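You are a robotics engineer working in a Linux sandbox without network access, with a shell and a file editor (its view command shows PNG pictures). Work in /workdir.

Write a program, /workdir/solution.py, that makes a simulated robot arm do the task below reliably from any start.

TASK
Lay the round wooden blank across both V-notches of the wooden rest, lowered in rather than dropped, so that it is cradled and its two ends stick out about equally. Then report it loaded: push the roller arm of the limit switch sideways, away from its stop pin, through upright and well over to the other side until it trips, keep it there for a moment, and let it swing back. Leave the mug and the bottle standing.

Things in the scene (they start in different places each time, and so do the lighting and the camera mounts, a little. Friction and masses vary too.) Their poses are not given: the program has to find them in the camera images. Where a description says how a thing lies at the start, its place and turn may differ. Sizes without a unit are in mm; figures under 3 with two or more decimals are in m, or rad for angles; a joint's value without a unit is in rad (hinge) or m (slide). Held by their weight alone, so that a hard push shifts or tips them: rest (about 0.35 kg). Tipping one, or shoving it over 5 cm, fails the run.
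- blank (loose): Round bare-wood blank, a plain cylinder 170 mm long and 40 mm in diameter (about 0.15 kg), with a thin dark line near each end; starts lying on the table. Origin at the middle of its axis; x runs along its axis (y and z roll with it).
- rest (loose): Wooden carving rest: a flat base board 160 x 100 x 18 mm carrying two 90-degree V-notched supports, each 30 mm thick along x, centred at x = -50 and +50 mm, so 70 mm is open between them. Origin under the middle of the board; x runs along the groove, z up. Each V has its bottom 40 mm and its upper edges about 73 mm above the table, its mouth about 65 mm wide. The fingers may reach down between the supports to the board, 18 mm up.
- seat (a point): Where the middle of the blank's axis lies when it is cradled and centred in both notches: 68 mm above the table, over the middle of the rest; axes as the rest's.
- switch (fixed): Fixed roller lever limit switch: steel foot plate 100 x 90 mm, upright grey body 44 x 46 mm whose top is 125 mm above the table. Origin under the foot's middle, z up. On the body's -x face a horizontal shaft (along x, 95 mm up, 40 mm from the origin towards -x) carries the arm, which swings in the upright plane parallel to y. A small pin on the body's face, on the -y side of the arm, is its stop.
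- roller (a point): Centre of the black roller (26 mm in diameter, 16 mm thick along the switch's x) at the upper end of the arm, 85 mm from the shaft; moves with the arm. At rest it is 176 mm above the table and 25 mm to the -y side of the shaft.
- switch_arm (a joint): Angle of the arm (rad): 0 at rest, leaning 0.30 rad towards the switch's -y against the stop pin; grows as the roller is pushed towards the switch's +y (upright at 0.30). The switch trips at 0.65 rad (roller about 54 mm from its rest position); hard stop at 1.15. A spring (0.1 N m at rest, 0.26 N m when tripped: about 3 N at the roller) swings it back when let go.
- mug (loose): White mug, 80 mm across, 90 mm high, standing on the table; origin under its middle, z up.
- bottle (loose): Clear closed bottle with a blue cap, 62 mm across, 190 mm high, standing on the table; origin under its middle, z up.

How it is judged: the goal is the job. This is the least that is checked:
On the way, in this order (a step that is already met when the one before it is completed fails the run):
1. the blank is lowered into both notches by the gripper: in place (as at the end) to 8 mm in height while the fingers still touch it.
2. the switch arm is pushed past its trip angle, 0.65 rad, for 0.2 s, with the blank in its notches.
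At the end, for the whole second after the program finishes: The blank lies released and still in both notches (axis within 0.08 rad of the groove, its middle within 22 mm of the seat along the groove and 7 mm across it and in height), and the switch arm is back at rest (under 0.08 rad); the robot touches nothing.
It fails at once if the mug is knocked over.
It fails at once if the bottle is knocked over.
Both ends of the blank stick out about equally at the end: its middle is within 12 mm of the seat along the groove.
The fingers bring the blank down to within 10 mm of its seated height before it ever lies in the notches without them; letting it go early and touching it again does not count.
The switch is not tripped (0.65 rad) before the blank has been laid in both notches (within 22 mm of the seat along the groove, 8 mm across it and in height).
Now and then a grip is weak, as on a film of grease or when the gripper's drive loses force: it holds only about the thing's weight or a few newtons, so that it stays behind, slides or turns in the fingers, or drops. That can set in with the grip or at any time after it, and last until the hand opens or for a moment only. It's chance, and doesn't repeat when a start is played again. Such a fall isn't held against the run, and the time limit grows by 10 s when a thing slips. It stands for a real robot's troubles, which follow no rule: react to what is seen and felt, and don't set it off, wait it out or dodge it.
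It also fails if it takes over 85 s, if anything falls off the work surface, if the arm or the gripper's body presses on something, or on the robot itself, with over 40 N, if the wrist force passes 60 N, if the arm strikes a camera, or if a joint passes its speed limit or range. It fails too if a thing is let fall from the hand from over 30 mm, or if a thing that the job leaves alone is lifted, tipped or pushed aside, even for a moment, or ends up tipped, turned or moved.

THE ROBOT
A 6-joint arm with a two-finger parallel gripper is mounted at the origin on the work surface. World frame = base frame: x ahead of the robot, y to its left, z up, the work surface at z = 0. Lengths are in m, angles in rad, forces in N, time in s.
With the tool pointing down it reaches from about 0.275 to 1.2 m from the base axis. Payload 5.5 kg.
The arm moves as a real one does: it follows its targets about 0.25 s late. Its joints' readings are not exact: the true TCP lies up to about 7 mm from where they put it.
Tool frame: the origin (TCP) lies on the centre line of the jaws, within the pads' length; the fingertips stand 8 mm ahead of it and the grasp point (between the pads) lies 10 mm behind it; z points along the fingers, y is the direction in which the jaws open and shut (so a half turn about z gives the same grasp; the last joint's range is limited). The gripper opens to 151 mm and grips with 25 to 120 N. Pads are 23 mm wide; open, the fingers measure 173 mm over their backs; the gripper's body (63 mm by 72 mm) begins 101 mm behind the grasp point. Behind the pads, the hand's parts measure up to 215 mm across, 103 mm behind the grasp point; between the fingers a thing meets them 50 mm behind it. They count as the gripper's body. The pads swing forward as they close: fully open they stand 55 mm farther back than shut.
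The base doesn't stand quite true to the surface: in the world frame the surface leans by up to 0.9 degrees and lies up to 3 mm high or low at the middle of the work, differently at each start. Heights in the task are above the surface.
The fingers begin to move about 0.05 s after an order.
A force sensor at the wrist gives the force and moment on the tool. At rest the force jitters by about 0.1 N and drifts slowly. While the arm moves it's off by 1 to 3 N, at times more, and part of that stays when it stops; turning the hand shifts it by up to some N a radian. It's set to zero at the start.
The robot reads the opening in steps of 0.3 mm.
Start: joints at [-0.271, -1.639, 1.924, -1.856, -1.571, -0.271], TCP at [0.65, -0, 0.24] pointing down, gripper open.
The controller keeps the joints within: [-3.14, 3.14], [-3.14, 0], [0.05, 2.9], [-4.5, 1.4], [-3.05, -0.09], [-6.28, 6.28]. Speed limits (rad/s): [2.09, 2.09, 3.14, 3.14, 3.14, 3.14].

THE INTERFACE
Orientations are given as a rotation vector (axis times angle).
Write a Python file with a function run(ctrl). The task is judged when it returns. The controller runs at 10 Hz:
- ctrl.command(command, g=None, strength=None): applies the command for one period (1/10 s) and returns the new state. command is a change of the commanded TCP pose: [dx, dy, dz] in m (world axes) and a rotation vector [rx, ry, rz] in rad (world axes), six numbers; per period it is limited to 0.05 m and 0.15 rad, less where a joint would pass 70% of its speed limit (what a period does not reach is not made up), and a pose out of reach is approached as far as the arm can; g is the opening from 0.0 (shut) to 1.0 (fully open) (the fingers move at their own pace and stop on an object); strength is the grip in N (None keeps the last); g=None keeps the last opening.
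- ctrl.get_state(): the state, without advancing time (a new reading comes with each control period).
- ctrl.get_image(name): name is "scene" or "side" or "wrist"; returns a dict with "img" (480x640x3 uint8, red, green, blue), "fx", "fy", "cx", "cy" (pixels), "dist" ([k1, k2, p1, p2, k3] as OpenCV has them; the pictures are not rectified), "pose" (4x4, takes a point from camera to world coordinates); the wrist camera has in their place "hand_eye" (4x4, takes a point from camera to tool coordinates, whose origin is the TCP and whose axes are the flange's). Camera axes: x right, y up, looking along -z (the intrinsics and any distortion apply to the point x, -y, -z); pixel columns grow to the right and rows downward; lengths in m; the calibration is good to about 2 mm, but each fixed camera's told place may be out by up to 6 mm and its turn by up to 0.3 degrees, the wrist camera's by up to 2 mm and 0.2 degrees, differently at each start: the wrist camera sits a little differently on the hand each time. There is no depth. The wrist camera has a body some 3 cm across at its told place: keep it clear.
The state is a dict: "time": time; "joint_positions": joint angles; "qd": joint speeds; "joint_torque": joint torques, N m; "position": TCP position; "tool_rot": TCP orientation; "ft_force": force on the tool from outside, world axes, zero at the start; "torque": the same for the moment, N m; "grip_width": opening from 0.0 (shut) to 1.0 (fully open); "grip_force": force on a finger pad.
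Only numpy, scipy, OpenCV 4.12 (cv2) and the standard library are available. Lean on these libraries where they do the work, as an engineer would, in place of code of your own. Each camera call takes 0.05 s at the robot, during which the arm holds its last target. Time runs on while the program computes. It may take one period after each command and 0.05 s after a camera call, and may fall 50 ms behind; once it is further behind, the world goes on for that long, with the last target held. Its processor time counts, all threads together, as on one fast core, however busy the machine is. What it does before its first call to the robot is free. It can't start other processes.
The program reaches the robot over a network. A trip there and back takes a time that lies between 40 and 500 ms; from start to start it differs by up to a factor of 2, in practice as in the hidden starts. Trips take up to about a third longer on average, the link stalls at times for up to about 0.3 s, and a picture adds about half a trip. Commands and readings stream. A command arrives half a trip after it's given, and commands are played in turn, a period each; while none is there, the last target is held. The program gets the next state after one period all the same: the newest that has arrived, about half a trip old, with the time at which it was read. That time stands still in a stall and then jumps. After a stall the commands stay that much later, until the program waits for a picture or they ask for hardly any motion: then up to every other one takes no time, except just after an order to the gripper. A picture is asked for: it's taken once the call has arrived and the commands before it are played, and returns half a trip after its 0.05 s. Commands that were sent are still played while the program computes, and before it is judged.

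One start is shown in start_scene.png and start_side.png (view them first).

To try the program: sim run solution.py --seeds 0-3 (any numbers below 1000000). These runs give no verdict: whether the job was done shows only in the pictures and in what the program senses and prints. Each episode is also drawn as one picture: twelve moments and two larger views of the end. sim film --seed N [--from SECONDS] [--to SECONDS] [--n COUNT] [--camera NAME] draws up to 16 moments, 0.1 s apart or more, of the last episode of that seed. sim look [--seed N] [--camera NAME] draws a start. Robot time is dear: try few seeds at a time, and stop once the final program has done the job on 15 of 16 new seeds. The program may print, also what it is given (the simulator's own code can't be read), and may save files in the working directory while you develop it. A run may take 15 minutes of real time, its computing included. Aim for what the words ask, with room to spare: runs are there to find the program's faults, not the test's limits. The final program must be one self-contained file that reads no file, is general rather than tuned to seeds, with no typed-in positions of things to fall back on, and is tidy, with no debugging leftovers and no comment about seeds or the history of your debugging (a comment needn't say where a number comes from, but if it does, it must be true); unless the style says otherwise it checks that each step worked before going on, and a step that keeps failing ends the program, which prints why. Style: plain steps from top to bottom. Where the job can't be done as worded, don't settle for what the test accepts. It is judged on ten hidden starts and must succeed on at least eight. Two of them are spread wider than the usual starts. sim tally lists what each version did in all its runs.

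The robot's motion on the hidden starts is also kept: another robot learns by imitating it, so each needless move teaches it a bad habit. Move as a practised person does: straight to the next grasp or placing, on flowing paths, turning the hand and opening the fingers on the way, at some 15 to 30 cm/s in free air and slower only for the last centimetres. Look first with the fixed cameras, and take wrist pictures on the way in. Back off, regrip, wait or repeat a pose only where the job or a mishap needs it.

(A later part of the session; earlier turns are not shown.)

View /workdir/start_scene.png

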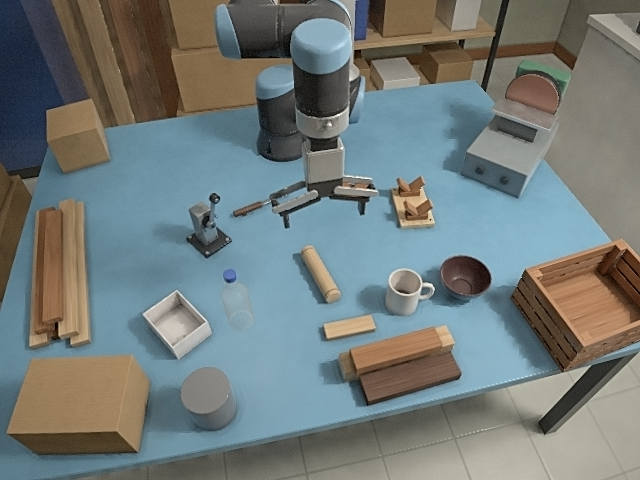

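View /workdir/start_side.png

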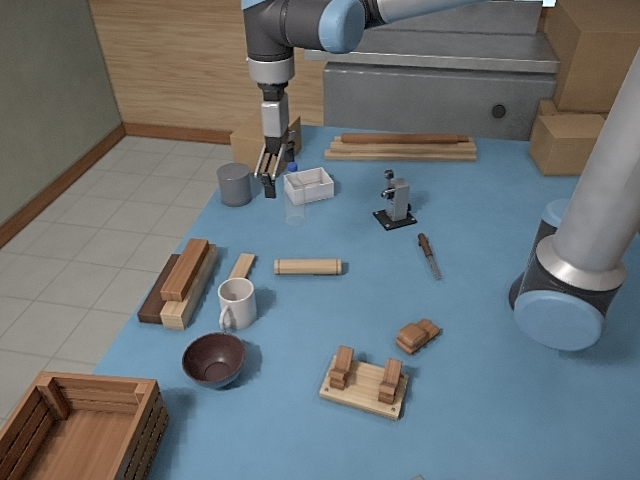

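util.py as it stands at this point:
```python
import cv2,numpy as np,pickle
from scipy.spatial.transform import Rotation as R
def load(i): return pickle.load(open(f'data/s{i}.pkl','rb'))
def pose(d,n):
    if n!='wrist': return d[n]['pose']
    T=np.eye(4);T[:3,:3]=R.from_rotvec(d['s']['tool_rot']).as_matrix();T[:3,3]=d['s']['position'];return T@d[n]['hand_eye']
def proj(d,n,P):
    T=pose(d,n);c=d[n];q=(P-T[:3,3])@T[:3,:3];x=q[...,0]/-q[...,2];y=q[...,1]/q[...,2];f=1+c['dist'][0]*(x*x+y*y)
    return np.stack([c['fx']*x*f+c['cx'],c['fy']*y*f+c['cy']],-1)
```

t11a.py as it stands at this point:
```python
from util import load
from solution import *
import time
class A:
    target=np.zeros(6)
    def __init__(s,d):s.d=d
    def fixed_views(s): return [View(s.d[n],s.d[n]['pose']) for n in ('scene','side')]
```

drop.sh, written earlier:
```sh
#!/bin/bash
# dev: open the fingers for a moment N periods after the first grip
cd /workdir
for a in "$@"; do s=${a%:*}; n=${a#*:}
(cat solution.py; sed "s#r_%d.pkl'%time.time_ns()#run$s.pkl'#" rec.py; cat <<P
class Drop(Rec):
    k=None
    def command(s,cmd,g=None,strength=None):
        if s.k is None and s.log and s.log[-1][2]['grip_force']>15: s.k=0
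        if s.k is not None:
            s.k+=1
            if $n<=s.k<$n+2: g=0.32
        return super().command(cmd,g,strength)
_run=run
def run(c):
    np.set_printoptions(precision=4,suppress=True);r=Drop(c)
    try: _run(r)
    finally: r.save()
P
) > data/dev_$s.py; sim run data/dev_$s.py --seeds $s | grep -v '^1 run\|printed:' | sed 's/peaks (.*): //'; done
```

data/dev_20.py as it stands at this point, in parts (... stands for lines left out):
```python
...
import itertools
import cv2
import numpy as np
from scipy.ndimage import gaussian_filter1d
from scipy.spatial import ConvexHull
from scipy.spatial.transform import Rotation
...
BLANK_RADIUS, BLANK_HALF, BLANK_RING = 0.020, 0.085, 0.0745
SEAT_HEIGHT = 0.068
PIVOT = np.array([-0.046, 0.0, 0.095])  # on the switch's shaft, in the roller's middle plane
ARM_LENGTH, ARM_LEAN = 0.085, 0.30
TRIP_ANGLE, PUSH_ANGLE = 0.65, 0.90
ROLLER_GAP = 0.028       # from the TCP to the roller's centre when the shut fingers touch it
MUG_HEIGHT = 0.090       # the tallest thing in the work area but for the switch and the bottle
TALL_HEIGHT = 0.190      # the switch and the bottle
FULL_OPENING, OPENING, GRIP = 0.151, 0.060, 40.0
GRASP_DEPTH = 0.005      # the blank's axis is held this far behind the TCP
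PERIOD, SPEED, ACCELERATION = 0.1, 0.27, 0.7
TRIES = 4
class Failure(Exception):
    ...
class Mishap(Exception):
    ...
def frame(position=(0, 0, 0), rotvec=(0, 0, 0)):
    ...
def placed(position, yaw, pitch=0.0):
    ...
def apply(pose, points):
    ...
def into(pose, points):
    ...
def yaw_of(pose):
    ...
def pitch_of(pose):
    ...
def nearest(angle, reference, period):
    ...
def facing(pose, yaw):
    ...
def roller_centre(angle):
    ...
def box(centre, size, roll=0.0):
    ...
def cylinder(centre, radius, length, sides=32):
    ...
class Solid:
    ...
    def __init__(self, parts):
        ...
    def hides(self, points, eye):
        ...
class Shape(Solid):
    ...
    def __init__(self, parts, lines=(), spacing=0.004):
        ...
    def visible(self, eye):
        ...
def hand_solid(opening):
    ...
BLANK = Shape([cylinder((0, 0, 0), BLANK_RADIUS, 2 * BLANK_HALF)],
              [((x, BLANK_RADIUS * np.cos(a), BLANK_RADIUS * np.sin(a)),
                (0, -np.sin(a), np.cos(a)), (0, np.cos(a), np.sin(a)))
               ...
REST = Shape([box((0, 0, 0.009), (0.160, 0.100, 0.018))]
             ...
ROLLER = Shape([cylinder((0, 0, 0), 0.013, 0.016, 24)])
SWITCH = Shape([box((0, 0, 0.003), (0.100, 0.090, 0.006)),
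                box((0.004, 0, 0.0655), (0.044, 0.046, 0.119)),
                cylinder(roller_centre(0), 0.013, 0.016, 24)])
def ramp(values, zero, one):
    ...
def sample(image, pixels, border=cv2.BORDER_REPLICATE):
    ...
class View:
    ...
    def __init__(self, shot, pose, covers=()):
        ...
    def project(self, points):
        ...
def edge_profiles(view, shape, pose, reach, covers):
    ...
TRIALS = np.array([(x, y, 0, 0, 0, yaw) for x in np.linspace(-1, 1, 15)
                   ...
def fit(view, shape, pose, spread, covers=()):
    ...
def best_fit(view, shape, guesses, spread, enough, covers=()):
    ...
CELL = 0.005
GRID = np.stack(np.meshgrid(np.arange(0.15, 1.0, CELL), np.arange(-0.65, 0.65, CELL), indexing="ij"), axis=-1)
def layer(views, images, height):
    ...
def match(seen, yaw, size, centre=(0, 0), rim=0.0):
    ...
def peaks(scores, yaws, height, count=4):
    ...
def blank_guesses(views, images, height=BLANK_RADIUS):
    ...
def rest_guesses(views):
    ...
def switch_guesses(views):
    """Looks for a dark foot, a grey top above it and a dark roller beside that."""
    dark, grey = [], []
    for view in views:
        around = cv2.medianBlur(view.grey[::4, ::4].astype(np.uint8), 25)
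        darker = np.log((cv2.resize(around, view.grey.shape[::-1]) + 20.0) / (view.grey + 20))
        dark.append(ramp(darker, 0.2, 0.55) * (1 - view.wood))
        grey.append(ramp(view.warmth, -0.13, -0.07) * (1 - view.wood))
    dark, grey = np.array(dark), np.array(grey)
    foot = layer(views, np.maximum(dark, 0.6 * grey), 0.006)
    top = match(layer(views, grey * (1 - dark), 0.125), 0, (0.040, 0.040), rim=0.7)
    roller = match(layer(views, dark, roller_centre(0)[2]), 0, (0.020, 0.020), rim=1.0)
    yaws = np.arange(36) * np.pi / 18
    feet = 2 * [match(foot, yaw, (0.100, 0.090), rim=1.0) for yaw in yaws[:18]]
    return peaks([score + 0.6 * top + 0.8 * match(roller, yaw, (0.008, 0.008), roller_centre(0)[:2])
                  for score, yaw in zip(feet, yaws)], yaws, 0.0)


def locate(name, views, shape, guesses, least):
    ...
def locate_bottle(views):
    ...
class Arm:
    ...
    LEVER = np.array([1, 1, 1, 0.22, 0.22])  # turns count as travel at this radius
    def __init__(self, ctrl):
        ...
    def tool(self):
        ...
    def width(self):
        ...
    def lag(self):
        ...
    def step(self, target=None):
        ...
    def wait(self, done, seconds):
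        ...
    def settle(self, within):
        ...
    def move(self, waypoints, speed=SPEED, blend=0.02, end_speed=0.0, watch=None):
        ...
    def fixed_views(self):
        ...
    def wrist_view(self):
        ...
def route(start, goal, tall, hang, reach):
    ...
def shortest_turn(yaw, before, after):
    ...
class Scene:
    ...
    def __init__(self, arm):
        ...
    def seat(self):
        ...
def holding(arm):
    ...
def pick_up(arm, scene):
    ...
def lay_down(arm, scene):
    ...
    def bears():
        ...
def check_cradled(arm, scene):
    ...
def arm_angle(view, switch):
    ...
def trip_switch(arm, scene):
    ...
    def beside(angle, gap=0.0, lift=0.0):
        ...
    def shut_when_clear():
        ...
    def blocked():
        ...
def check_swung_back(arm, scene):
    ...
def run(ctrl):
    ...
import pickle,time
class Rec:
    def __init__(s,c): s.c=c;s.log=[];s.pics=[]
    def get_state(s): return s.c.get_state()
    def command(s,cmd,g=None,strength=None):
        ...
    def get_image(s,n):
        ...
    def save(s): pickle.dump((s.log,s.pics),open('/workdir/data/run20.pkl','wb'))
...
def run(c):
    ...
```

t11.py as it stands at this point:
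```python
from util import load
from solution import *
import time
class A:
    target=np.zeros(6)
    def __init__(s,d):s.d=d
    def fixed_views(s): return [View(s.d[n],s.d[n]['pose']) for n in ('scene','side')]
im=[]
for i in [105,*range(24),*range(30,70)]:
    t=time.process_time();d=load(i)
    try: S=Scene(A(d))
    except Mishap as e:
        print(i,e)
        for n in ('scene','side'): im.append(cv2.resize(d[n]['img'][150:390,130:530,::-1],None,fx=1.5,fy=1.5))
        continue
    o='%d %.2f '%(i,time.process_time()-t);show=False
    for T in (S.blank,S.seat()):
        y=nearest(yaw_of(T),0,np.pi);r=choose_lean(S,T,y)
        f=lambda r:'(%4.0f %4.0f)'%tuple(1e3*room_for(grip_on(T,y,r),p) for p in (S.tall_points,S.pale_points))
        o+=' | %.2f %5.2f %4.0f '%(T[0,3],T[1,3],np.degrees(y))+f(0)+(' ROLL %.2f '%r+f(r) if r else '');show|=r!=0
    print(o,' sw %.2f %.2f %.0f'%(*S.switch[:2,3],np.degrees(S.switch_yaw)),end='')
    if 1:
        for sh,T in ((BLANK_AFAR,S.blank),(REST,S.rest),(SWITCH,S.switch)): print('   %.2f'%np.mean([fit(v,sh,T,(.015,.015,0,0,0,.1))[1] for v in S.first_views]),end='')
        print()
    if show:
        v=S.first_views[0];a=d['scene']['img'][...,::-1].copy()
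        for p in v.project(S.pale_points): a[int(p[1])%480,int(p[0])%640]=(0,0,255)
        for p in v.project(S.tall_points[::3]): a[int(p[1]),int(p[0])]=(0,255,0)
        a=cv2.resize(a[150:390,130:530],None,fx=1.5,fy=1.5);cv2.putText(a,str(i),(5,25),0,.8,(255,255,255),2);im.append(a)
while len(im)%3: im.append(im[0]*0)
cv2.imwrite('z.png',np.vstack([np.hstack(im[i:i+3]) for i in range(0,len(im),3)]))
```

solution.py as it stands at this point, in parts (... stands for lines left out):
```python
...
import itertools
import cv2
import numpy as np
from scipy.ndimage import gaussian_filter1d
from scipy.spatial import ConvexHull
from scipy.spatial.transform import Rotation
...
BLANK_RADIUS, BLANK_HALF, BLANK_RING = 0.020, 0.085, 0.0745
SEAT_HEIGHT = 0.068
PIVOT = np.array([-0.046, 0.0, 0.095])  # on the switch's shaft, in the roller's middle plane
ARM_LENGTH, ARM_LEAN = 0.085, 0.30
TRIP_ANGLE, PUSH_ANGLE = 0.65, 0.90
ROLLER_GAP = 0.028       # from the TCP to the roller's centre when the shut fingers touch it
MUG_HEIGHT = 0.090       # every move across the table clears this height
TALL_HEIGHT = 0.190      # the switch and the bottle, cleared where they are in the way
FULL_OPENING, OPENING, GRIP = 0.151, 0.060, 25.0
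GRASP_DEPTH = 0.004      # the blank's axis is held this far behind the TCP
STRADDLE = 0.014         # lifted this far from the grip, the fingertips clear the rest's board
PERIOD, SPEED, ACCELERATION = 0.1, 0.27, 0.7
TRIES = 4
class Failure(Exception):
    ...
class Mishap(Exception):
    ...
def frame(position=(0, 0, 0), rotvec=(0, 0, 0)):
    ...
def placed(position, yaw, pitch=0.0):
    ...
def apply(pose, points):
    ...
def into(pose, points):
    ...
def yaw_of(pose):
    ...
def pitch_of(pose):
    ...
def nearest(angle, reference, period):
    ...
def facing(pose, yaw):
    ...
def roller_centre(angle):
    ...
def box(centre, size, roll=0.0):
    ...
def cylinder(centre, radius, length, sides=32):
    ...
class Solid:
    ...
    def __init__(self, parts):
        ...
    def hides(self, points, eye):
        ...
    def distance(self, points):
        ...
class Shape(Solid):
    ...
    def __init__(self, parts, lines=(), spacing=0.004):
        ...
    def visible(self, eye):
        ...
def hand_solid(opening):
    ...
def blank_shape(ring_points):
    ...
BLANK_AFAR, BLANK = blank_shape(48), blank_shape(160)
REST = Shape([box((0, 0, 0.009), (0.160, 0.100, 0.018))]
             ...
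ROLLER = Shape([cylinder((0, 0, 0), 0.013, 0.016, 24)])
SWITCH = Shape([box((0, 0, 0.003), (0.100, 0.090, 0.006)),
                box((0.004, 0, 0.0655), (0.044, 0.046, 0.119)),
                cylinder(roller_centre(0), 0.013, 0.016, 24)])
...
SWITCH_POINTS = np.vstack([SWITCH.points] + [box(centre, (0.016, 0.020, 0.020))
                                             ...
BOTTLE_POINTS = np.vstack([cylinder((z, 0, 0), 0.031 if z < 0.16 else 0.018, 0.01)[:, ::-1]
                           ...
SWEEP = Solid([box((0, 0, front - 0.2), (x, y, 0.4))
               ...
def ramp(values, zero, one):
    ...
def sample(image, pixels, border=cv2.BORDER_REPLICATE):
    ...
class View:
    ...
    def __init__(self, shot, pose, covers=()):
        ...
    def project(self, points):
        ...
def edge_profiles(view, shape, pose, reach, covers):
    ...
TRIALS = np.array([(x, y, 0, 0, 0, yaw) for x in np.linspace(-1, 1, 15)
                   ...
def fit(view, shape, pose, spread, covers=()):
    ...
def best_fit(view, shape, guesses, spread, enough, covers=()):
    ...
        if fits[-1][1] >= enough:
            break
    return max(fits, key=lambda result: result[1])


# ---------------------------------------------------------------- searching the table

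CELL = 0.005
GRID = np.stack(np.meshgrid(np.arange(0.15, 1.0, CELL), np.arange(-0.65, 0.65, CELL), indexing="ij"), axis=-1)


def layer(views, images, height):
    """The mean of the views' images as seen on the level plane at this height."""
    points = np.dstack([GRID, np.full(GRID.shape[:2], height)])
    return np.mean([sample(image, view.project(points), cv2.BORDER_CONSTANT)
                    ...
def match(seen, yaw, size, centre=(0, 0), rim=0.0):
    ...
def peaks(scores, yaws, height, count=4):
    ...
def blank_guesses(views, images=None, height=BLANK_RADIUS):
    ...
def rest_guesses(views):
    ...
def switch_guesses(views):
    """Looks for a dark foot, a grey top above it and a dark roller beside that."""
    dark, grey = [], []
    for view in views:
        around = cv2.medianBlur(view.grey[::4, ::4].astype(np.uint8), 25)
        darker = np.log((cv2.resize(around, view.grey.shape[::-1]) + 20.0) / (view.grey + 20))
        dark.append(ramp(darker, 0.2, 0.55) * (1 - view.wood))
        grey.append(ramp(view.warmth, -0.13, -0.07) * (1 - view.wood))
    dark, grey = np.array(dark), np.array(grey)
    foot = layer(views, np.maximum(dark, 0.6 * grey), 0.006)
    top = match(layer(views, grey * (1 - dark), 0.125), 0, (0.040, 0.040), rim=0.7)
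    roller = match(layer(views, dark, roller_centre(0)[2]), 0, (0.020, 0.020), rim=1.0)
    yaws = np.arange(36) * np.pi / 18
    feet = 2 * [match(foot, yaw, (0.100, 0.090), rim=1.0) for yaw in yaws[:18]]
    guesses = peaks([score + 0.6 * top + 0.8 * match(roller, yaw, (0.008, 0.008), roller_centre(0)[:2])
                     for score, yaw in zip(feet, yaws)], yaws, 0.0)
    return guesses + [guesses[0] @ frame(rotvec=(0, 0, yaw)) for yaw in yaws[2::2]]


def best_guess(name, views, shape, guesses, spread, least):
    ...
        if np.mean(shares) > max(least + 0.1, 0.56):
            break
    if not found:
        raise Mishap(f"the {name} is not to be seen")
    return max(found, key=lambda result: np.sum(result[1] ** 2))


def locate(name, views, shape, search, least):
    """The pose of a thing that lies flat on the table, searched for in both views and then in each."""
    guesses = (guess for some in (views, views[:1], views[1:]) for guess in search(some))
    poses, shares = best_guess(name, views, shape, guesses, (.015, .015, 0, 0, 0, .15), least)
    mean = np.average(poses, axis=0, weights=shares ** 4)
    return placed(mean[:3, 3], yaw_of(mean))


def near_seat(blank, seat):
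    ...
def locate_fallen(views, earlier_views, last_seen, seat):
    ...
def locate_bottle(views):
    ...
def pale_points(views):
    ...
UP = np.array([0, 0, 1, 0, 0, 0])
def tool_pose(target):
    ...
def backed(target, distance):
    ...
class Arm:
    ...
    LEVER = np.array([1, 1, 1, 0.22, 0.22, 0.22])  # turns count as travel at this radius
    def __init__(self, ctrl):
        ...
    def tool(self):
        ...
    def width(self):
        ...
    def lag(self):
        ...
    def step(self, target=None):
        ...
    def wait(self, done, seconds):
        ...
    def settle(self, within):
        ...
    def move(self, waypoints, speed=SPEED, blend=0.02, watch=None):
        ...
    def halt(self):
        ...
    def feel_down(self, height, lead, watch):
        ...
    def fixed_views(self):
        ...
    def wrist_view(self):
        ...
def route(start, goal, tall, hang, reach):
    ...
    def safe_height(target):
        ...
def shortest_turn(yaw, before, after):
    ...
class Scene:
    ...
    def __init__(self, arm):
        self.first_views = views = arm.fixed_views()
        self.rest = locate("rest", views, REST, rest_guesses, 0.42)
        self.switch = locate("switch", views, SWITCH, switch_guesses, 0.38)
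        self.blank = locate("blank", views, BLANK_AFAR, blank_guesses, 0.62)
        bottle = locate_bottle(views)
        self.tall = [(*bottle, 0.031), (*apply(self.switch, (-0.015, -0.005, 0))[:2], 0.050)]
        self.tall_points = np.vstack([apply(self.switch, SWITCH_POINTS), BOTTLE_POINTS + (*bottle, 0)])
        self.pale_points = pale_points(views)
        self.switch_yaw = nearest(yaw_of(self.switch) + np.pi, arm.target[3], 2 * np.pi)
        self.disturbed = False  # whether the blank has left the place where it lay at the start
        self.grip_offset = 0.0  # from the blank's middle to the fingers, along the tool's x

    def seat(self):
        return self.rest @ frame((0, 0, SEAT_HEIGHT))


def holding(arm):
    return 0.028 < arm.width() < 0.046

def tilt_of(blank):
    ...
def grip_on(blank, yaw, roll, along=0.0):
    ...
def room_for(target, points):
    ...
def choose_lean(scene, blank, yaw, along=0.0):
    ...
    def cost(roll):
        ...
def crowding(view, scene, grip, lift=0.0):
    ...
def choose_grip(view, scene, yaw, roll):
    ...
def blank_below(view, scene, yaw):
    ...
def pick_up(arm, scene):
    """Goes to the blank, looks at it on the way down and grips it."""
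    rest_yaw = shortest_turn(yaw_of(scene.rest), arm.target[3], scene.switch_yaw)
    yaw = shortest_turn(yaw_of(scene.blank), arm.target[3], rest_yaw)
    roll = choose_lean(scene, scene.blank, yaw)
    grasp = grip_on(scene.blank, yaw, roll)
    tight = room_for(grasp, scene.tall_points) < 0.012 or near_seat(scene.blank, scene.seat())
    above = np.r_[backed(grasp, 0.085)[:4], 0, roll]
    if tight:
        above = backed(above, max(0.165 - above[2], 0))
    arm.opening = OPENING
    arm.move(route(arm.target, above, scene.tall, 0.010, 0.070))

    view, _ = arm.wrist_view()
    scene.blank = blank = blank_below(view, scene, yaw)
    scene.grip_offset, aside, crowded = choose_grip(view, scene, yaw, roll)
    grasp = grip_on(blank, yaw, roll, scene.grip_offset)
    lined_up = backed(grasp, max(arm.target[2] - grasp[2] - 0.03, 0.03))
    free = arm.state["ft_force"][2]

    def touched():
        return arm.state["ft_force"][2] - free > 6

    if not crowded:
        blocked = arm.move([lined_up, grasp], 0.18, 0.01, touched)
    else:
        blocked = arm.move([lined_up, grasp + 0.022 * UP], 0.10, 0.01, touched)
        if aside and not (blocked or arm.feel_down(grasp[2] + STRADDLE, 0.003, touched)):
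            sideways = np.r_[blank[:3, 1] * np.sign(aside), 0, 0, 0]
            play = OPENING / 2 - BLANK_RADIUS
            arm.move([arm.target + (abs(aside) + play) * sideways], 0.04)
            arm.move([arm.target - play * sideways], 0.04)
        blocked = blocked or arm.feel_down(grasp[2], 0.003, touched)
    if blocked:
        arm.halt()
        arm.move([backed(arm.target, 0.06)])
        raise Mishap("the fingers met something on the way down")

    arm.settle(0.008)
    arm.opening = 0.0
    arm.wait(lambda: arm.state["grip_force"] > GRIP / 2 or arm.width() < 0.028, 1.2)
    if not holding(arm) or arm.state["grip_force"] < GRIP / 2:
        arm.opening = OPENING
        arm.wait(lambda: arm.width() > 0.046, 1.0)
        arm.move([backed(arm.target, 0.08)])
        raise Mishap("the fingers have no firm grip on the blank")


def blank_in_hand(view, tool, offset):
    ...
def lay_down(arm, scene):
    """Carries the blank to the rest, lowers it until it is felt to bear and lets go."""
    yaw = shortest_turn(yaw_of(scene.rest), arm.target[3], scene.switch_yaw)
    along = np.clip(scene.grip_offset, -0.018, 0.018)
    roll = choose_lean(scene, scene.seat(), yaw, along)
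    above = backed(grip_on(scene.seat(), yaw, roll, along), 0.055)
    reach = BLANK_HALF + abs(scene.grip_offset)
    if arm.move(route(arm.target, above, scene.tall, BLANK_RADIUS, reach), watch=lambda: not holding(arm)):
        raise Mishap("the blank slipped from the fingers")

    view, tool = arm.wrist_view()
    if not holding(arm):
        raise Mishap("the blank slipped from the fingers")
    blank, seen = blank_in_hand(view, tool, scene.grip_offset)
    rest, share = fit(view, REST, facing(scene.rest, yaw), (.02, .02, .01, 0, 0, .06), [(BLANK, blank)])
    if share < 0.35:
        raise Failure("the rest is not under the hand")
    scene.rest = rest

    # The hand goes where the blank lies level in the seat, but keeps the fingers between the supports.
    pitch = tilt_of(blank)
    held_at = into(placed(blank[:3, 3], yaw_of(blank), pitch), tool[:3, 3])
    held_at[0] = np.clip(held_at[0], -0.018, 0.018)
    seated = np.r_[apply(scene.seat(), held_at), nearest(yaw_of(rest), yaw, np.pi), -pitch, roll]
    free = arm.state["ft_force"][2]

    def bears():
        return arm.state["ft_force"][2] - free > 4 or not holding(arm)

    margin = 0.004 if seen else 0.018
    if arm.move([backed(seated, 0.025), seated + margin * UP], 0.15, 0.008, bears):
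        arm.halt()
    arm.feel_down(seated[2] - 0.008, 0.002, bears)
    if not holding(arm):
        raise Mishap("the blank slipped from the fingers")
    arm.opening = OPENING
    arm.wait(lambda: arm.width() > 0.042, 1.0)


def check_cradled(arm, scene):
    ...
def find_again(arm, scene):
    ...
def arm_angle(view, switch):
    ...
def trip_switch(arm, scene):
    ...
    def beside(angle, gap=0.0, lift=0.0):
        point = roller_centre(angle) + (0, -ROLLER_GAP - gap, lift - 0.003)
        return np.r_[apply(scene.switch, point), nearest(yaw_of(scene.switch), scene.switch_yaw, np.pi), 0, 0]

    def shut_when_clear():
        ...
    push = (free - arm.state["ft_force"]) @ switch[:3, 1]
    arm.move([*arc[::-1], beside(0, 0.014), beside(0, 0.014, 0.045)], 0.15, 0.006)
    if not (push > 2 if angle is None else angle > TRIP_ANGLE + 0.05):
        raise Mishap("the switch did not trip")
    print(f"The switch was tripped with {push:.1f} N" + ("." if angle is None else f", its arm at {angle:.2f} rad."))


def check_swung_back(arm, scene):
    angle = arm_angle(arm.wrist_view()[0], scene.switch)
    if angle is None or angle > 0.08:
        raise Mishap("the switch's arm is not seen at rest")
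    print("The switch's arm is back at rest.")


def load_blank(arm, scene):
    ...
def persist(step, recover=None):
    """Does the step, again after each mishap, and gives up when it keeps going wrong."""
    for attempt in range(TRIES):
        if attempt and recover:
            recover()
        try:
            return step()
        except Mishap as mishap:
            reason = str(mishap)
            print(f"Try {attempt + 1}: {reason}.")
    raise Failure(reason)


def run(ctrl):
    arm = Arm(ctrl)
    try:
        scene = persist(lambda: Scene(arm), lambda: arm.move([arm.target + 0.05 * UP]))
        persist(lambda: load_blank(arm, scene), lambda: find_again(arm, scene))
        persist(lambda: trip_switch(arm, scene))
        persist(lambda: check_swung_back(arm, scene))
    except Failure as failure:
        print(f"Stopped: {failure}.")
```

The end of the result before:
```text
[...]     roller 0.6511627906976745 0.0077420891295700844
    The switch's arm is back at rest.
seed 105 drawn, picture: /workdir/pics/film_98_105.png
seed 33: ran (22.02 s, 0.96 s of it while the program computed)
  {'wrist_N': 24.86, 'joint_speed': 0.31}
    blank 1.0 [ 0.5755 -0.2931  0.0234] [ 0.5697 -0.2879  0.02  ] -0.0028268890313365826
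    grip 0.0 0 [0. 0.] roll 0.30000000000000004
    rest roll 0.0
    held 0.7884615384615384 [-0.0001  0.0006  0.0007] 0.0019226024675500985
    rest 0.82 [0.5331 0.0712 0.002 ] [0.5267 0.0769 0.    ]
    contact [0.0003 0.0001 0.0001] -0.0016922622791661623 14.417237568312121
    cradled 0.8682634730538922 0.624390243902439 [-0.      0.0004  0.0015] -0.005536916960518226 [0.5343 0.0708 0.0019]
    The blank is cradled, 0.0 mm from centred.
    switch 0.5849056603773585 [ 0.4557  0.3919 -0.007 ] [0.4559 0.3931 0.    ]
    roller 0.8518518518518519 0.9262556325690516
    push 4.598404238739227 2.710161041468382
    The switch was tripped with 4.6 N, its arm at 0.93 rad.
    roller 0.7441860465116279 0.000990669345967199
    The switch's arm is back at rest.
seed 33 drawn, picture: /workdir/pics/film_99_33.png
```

```bash
cd /workdir; cat > t13.py <<'E'
from util import load
from solution import *
from t11a import A
np.set_printoptions(precision=2,suppress=True,linewidth=200)
for i in [51,105,*range(24),*range(30,70)]:
    d=load(i);V=A(d).fixed_views();T=locate('',V,SWITCH,switch_guesses,.38);sh=[];ro=[]
    for k in range(4):
        F=[fit(v,SWITCH,T@frame(rotvec=(0,0,k*np.pi/2)),(.015,.015,0,0,0,.15)) for v in V];sh.append(np.mean([f[1] for f in F]))
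        ro.append(np.mean([fit(v,ROLLER,f[0]@frame(roller_centre(0)),(.002,.002,.002,0,0,0))[1] for v,f in zip(V,F)]))
    sh=np.array(sh);ro=np.array(ro);c=sh+.3*ro
    if i==51 or c[0]-c[1:].max()<.2 or sh[0]-sh[1:].max()<.1: print(i,sh,ro,c)
d=load(51);cv2.imwrite('z.png',np.hstack([cv2.resize(d[n]['img'][130:370,170:490,::-1],None,fx=2.5,fy=2.5) for n in('scene','side')]))
E
python3 t13.py; sim film --seed 33 --from 2.5 --to 7.5 --n 6 --camera scene
```

View /workdir/z.png

View /workdir/pics/part_1_33.png

```text
51 [0.57 0.48 0.65 0.5 ] [0.42 0.1  0.42 0.08] [0.69 0.51 0.77 0.52]
32 [0.63 0.55 0.53 0.43] [0.71 0.26 0.16 0.01] [0.85 0.63 0.57 0.43]
51 [0.57 0.48 0.65 0.5 ] [0.42 0.1  0.42 0.08] [0.69 0.51 0.77 0.52]
53 [0.63 0.48 0.54 0.5 ] [0.48 0.18 0.14 0.27] [0.78 0.54 0.58 0.59]
54 [0.64 0.51 0.54 0.46] [0.67 0.17 0.17 0.22] [0.84 0.56 0.6  0.52]
55 [0.65 0.55 0.51 0.43] [0.76 0.3  0.33 0.16] [0.87 0.64 0.61 0.48]
62 [0.66 0.48 0.49 0.58] [0.66 0.26 0.08 0.27] [0.86 0.56 0.51 0.66]
65 [0.62 0.5  0.55 0.5 ] [0.73 0.23 0.09 0.03] [0.84 0.56 0.57 0.51]
picture: /workdir/pics/part_1_33.png
```

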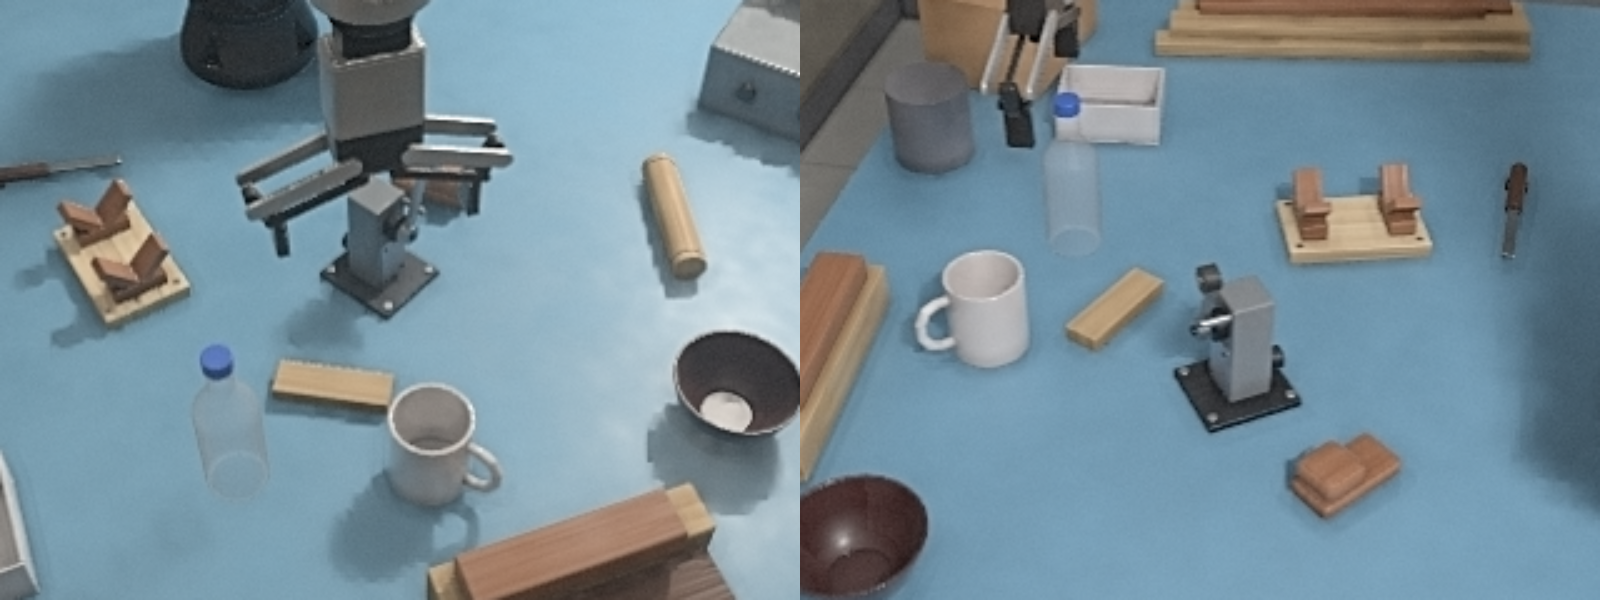

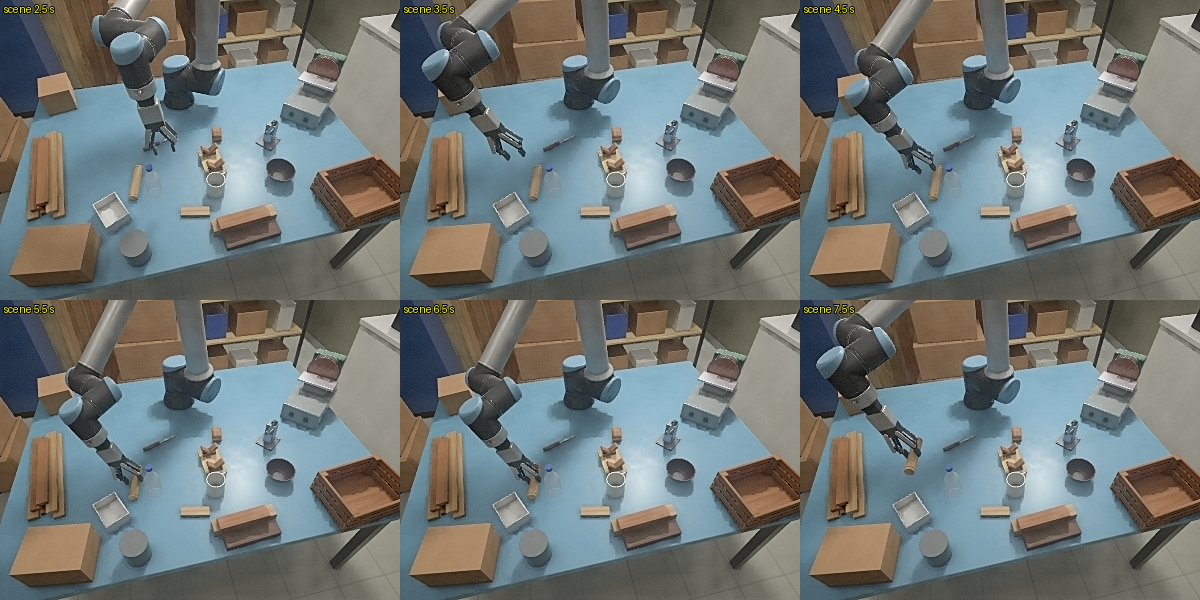

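```bash
cd /workdir; python3 - <<'E'
s=open('dev_solution.py').read()
def rep(a,b,n=1):
    global s
    assert s.count(a)==n,(a,s.count(a))
    s=s.replace(a,b)
rep('''    guesses = peaks([score + 0.6 * top + 0.8 * match(roller, yaw, (0.008, 0.008), roller_centre(0)[:2])
                     for score, yaw in zip(feet, yaws)], yaws, 0.0)
    return guesses + [guesses[0] @ frame(rotvec=(0, 0, yaw)) for yaw in yaws[2::2]]
''','''    return peaks([score + 0.6 * top + 0.8 * match(roller, yaw, (0.008, 0.008), roller_centre(0)[:2])
                  for score, yaw in zip(feet, yaws)], yaws, 0.0)
''')
rep('''    poses, shares = best_guess(name, views, shape, guesses, (.015, .015, 0, 0, 0, .15), least)
    mean = np.average(poses, axis=0, weights=shares ** 4)
    return placed(mean[:3, 3], yaw_of(mean))
''','''    return merged(*best_guess(name, views, shape, guesses, ON_TABLE, least))


def locate_switch(views):
    """The switch's pose. Its foot and body are nearly square, so all four quarter turns are tried."""
    found, turns = locate("switch", views, SWITCH, switch_guesses, 0.38), []
    for yaw in np.arange(4) * np.pi / 2:
        poses, shares = zip(*(fit(view, SWITCH, found @ frame(rotvec=(0, 0, yaw)), ON_TABLE) for view in views))
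        rollers = [fit(view, ROLLER, pose @ frame(roller_centre(0)), (.002, .002, .002, 0, 0, 0))[1]
                   for view, pose in zip(views, poses)]
        turns.append((sum(shares) + 0.3 * sum(rollers), merged(poses, shares)))
    return max(turns, key=lambda turn: turn[0])[1]
''')
rep('''def locate(name''','''def merged(poses, shares):
    """One level pose from the fits in several pictures, trusting the better fits more."""
    mean = np.average(poses, axis=0, weights=np.array(shares) ** 4 + 1e-9)
    return placed(mean[:3, 3], yaw_of(mean))


def locate(name''')
rep("CELL = 0.005\n","ON_TABLE = (.015, .015, 0, 0, 0, .15)  # how far a fit may stray from a guess of the search\nCELL = 0.005\n")
rep('locate("switch", views, SWITCH, switch_guesses, 0.38)\n        self.blank','locate_switch(views)\n        self.blank')
rep('''        self.switch_yaw = nearest(yaw_of(self.switch) + np.pi, arm.target[3], 2 * np.pi)
''','')
rep('''    def seat(self):
''','''    def push_yaw(self):
        """The hand's yaw at the switch: the jaws along the push, the camera facing the switch's arm."""
        return nearest(yaw_of(self.switch) + np.pi, 0, 2 * np.pi)

    def seat(self):
''')
rep("nearest(yaw_of(scene.switch), scene.switch_yaw, np.pi)","scene.push_yaw()")
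s=s.replace("scene.switch_yaw","scene.push_yaw()")
rep('''def check_swung_back''','''def find_switch_again(arm, scene):
    arm.move(route(arm.target, arm.home + 0.06 * UP, scene.tall, 0.010, 0.060))
    scene.switch = locate_switch(arm.fixed_views())


def check_swung_back''')
rep("persist(lambda: trip_switch(arm, scene))","persist(lambda: trip_switch(arm, scene), lambda: find_switch_again(arm, scene))")
rep('''        if attempt and recover:
            recover()
        try:
''','''        try:
            if attempt and recover:
                recover()
''')
open('dev_solution.py','w').write(s)
open('solution.py','w').write(''.join(l for l in s.splitlines(True) if '#DEV' not in l))
s=open('t11.py').read()
open('t11.py','w').write(s.replace("S.switch_yaw","S.push_yaw()").replace("np.degrees(S.push_yaw())","np.degrees(S.push_yaw())"))
E
OMP_NUM_THREADS=1 python3 t11.py | awk '{n++; if ($(NF-3)>60||$(NF-3)<-60||$NF<.55||$(NF-1)<.55||$(NF-2)<.62||$1==51||$2>1) print} END{print n}'; awk 'length>120' solution.py; ./drop.sh 26:12 | tail -12
```

```bash
cd /workdir; sim run solution.py --seeds 200-207 | sed 's/peaks (.*): //' | grep -v 'printed\|drawn'
```

```text
51 1.00  | 0.47  0.40  -14 ( 208  246) | 0.36 -0.23   16 ( 121  188)  sw 0.45 0.06 34   0.82   0.74   0.65
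65
    held 0.89375 [ 0.001   0.0001 -0.002 ] -0.01064031073788743
    rest 0.8137931034482758 [ 0.5185 -0.3722  0.0036] [ 0.5241 -0.3648  0.    ]
    contact [0.     0.0001 0.0016] -7.227916047623795e-05 4.404811942976689
    cradled 0.9101796407185628 0.6699029126213593 [-0.0007  0.0001  0.0011] -0.008611824015169568 [ 0.5193 -0.3731  0.0037]
    The blank is cradled, 0.7 mm from centred.
    switch 0.551219512195122 [0.5137 0.2364 0.0021] [0.5179 0.2381 0.    ]
    roller 0.8888888888888888 0.787396999097912
    push 3.241888817181906 1.5327951684594154
    The switch was tripped with 3.2 N, its arm at 0.79 rad.
    roller 0.5581395348837209 -0.0009574659606801927
    The switch's arm is back at rest.
seed 26 drawn, picture: /workdir/pics/film_100_26.png
```

```text
seed 200: ran (21.98 s, 0.76 s of it while the program computed)
  {'wrist_N': 24.23, 'joint_speed': 0.32}
    The blank is cradled, 0.4 mm from centred.
    The switch was tripped with 3.7 N, its arm at 0.92 rad.
    The switch's arm is back at rest.
seed 201: ran (19.15 s, 0.8 s of it while the program computed)
  {'wrist_N': 18.21, 'joint_speed': 0.27}
    The blank is cradled, 0.1 mm from centred.
    The switch was tripped with 3.2 N, its arm at 0.79 rad.
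    The switch's arm is back at rest.
seed 202: ran (21.09 s, 0.7 s of it while the program computed)
  {'wrist_N': 17.36, 'joint_speed': 0.24}
    The blank is cradled, 0.0 mm from centred.
    The switch was tripped with 3.8 N, its arm at 0.83 rad.
    The switch's arm is back at rest.
seed 203: ran (19.28 s, 0.8 s of it while the program computed)
  {'wrist_N': 16.1, 'joint_speed': 0.26}
    The blank is cradled, 0.2 mm from centred.
    The switch was tripped with 3.1 N, its arm at 0.83 rad.
    The switch's arm is back at rest.
seed 204: ran (20.43 s, 0.78 s of it while the program computed)
  {'wrist_N': 9.87, 'joint_speed': 0.24}
    The blank is cradled, 0.6 mm from centred.
    The switch was tripped with 3.3 N, its arm at 0.84 rad.
    The switch's arm is back at rest.
seed 205: ran (19.06 s, 0.78 s of it while the program computed)
  {'wrist_N': 31.64, 'joint_speed': 0.32}
    The blank is cradled, 0.3 mm from centred.
    The switch was tripped with 3.4 N, its arm at 0.85 rad.
    The switch's arm is back at rest.
seed 206: ran (25.4 s, 1.7 s of it while the program computed)
  {'wrist_N': 18.48, 'joint_speed': 0.31}
    Try 1: the blank slipped from the fingers.
    The blank is cradled, 0.1 mm from centred.
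    The switch was tripped with 3.9 N, its arm at 0.79 rad.
    The switch's arm is back at rest.
seed 207: ran (22.02 s, 0.76 s of it while the program computed)
  {'wrist_N': 20.06, 'joint_speed': 0.25}
    The blank is cradled, 1.0 mm from centred.
    The switch was tripped with 5.0 N, its arm at 0.94 rad.
    The switch's arm is back at rest.
8 run
```

```bash
cd /workdir; sim run solution.py --seeds 208-215 | sed 's/peaks (.*): //' | grep -v 'printed\|drawn'; python3 - <<'E'
import cv2,glob,numpy as np
im=[]
for s in range(200,216):
    a=cv2.imread(sorted(glob.glob(f'pics/film_*_{s}.png'))[-1])[675:,600:][60:450,30:520].copy();cv2.putText(a,str(s),(5,25),0,.8,(255,255,255),2);im.append(a)
cv2.imwrite('z.png',np.vstack([np.hstack(im[i:i+4]) for i in range(0,16,4)]))
E
sim tally solution.py | tail; grep -n 'DEV\|seed' solution.py; ls pics/*_206.png
```

View /workdir/z.png

```text
seed 208: ran (20.64 s, 0.77 s of it while the program computed)
  {'wrist_N': 17.56, 'joint_speed': 0.36}
    The blank is cradled, 0.3 mm from centred.
    The switch was tripped with 5.5 N, its arm at 0.86 rad.
    The switch's arm is back at rest.
seed 209: ran (21.5 s, 0.76 s of it while the program computed)
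  {'wrist_N': 20.41, 'joint_speed': 0.2}
    The blank is cradled, 0.4 mm from centred.
    The switch was tripped with 3.4 N, its arm at 0.83 rad.
    The switch's arm is back at rest.
seed 210: ran (21.22 s, 0.75 s of it while the program computed)
  {'wrist_N': 18.65, 'joint_speed': 0.33}
    The blank is cradled, 0.3 mm from centred.
    The switch was tripped with 3.6 N, its arm at 0.90 rad.
    The switch's arm is back at rest.
seed 211: ran (22.68 s, 0.78 s of it while the program computed)
  {'wrist_N': 20.41, 'joint_speed': 0.29}
    The blank is cradled, 0.3 mm from centred.
    The switch was tripped with 4.2 N, its arm at 0.85 rad.
    The switch's arm is back at rest.
seed 212: ran (18.87 s, 0.62 s of it while the program computed)
  {'wrist_N': 14.85, 'joint_speed': 0.26}
    The blank is cradled, 0.4 mm from centred.
    The switch was tripped with 3.8 N, its arm at 0.87 rad.
    The switch's arm is back at rest.
seed 213: ran (20.82 s, 0.83 s of it while the program computed)
  {'wrist_N': 21.78, 'joint_speed': 0.38}
    The blank is cradled, 0.0 mm from centred.
    The switch was tripped with 4.2 N, its arm at 0.88 rad.
    The switch's arm is back at rest.
seed 214: ran (21.72 s, 0.76 s of it while the program computed)
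  {'wrist_N': 25.14, 'joint_speed': 0.36}
    The blank is cradled, 0.4 mm from centred.
    The switch was tripped with 3.4 N, its arm at 0.83 rad.
    The switch's arm is back at rest.
seed 215: ran (20.55 s, 0.82 s of it while the program computed)
  {'wrist_N': 17.16, 'joint_speed': 0.29}
    The blank is cradled, 0.1 mm from centred.
    The switch was tripped with 3.9 N, its arm at 0.85 rad.
    The switch's arm is back at rest.
8 run
version 22, data/dev_21.py: 1 runs, on seeds 21; peak wrist force 57 N, highest fall 172 mm, largest shift of a thing to be left alone 0 mm
version 23, data/dev_29.py: 1 runs, on seeds 29; peak wrist force 65 N, highest fall 33 mm, largest shift of a thing to be left alone 0 mm
version 24, data/dev_29.py: 1 runs, on seeds 29; peak wrist force 9 N, highest fall 33 mm, largest shift of a thing to be left alone 0 mm
version 25, data/dev_28.py: 1 runs, on seeds 28; peak wrist force 23 N, highest fall 172 mm, largest shift of a thing to be left alone 0 mm
version 26, data/dev_27.py: 1 runs, on seeds 27; peak wrist force 22 N, highest fall 2 mm, largest shift of a thing to be left alone 0 mm
version 27, solution.py: 8 runs, on seeds 100-107; peak wrist force 66 N, highest fall 0 mm, largest shift of a thing to be left alone 0 mm
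version 28, data/dev_105.py: 1 runs, on seeds 105; peak wrist force 18 N, highest fall 0 mm, largest shift of a thing to be left alone 0 mm
version 29, data/dev_33.py: 1 runs, on seeds 33; peak wrist force 25 N, highest fall 0 mm, largest shift of a thing to be left alone 0 mm
version 30, data/dev_26.py: 1 runs, on seeds 26; peak wrist force 15 N, highest fall 139 mm, largest shift of a thing to be left alone 0 mm
version 31, solution.py as it stands: 16 runs, on seeds 200-215; peak wrist force 32 N, highest fall 0 mm, largest shift of a thing to be left alone 0 mm
pics/film_108_206.png
```

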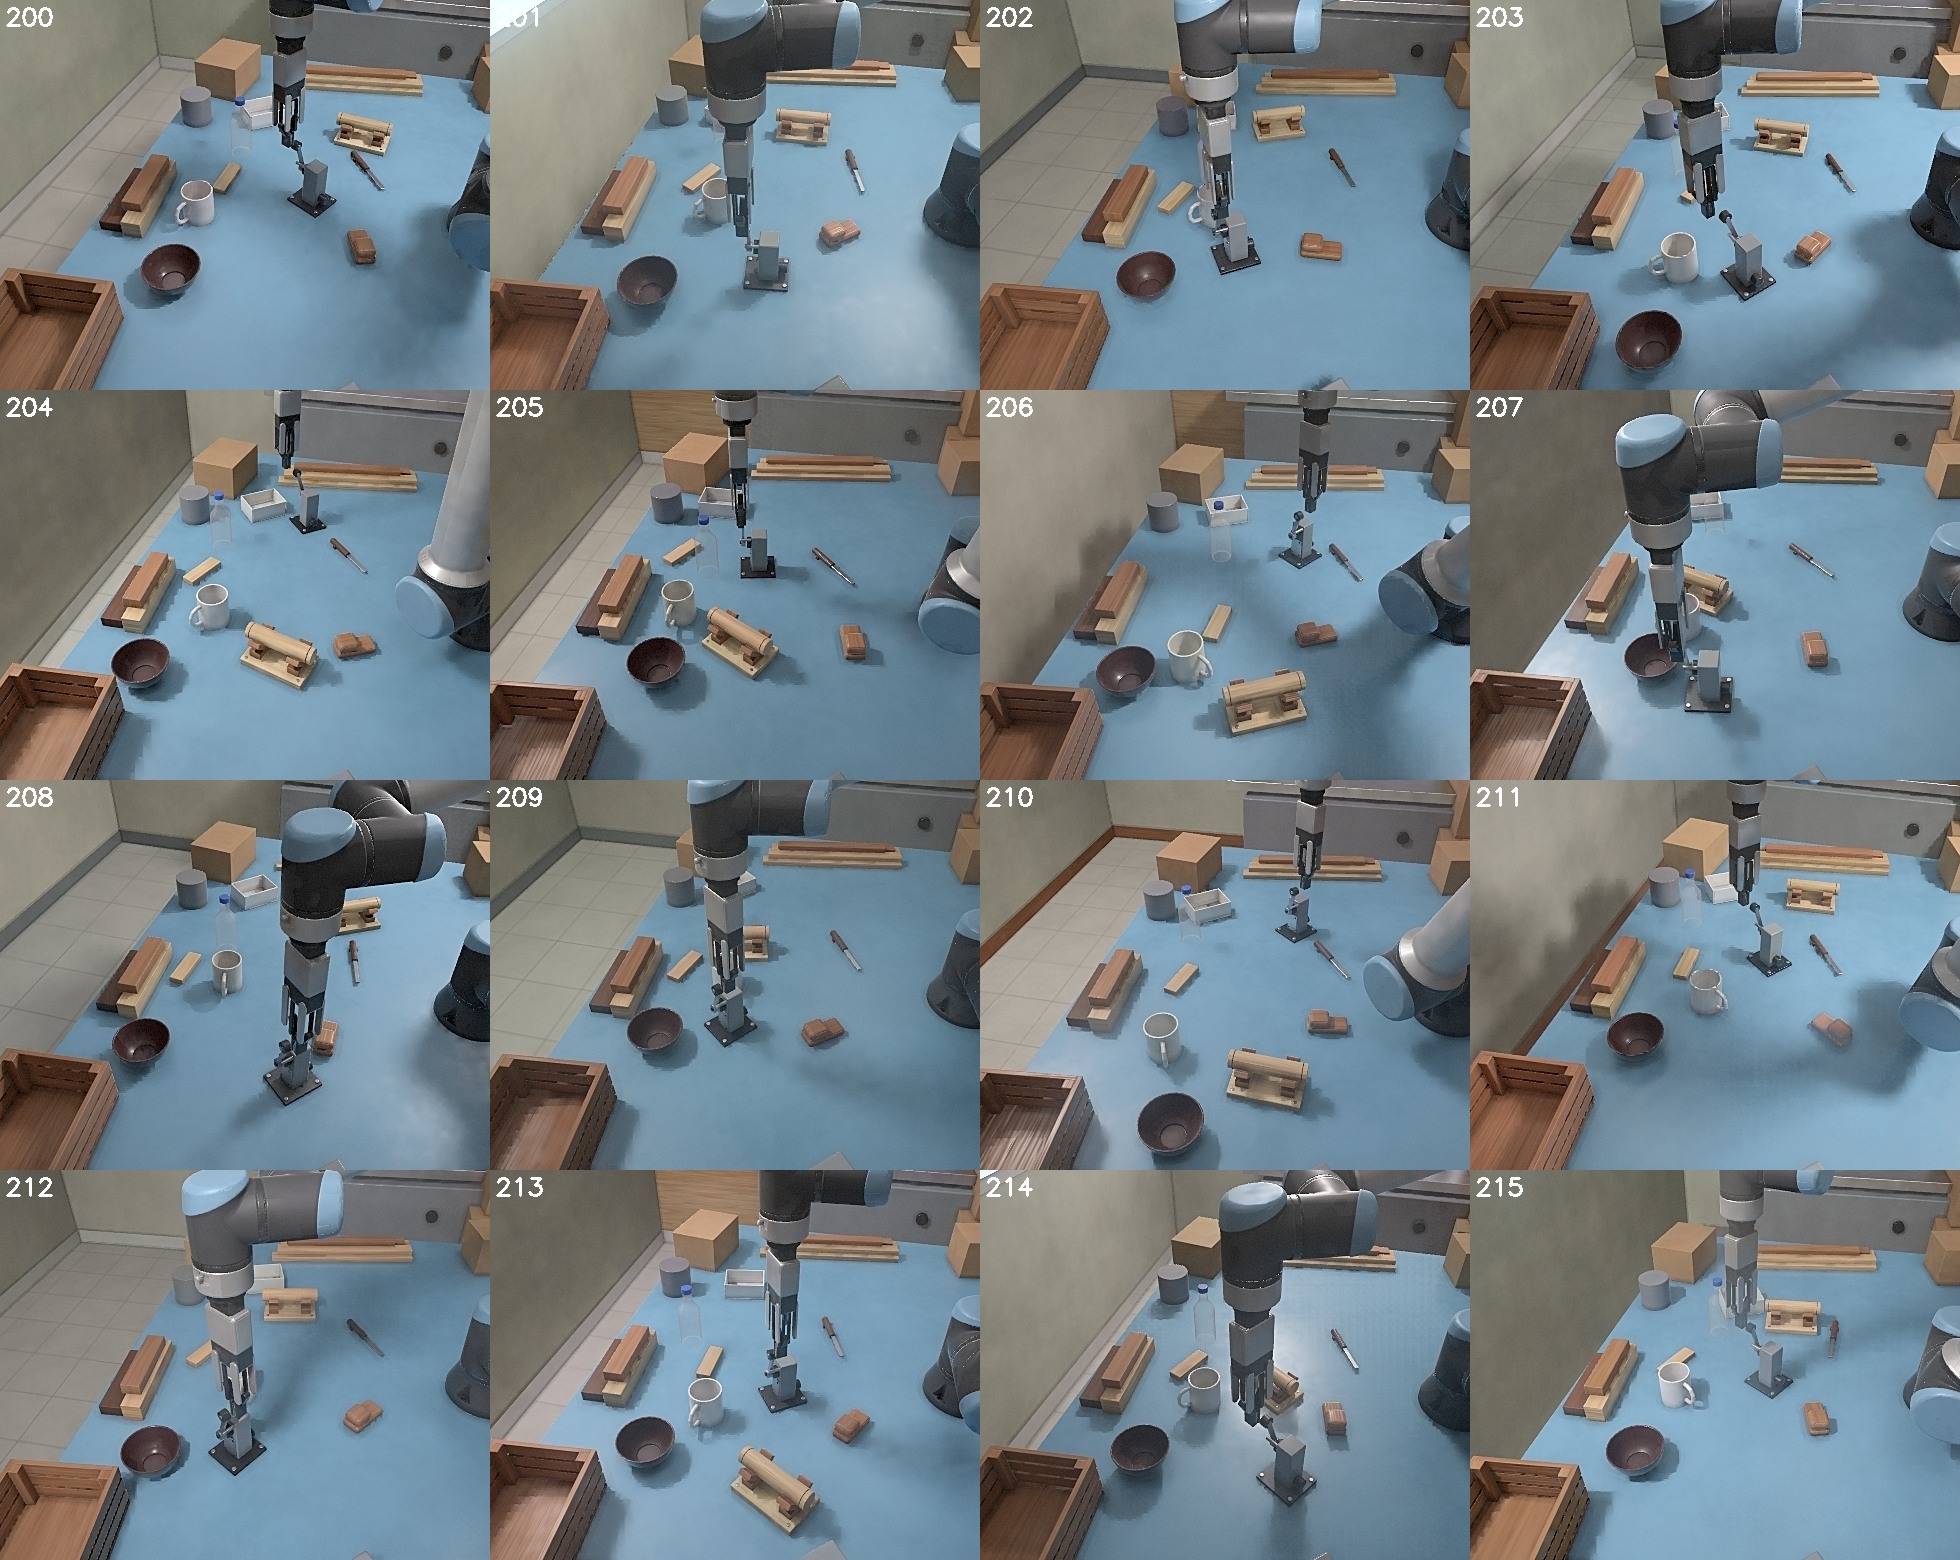

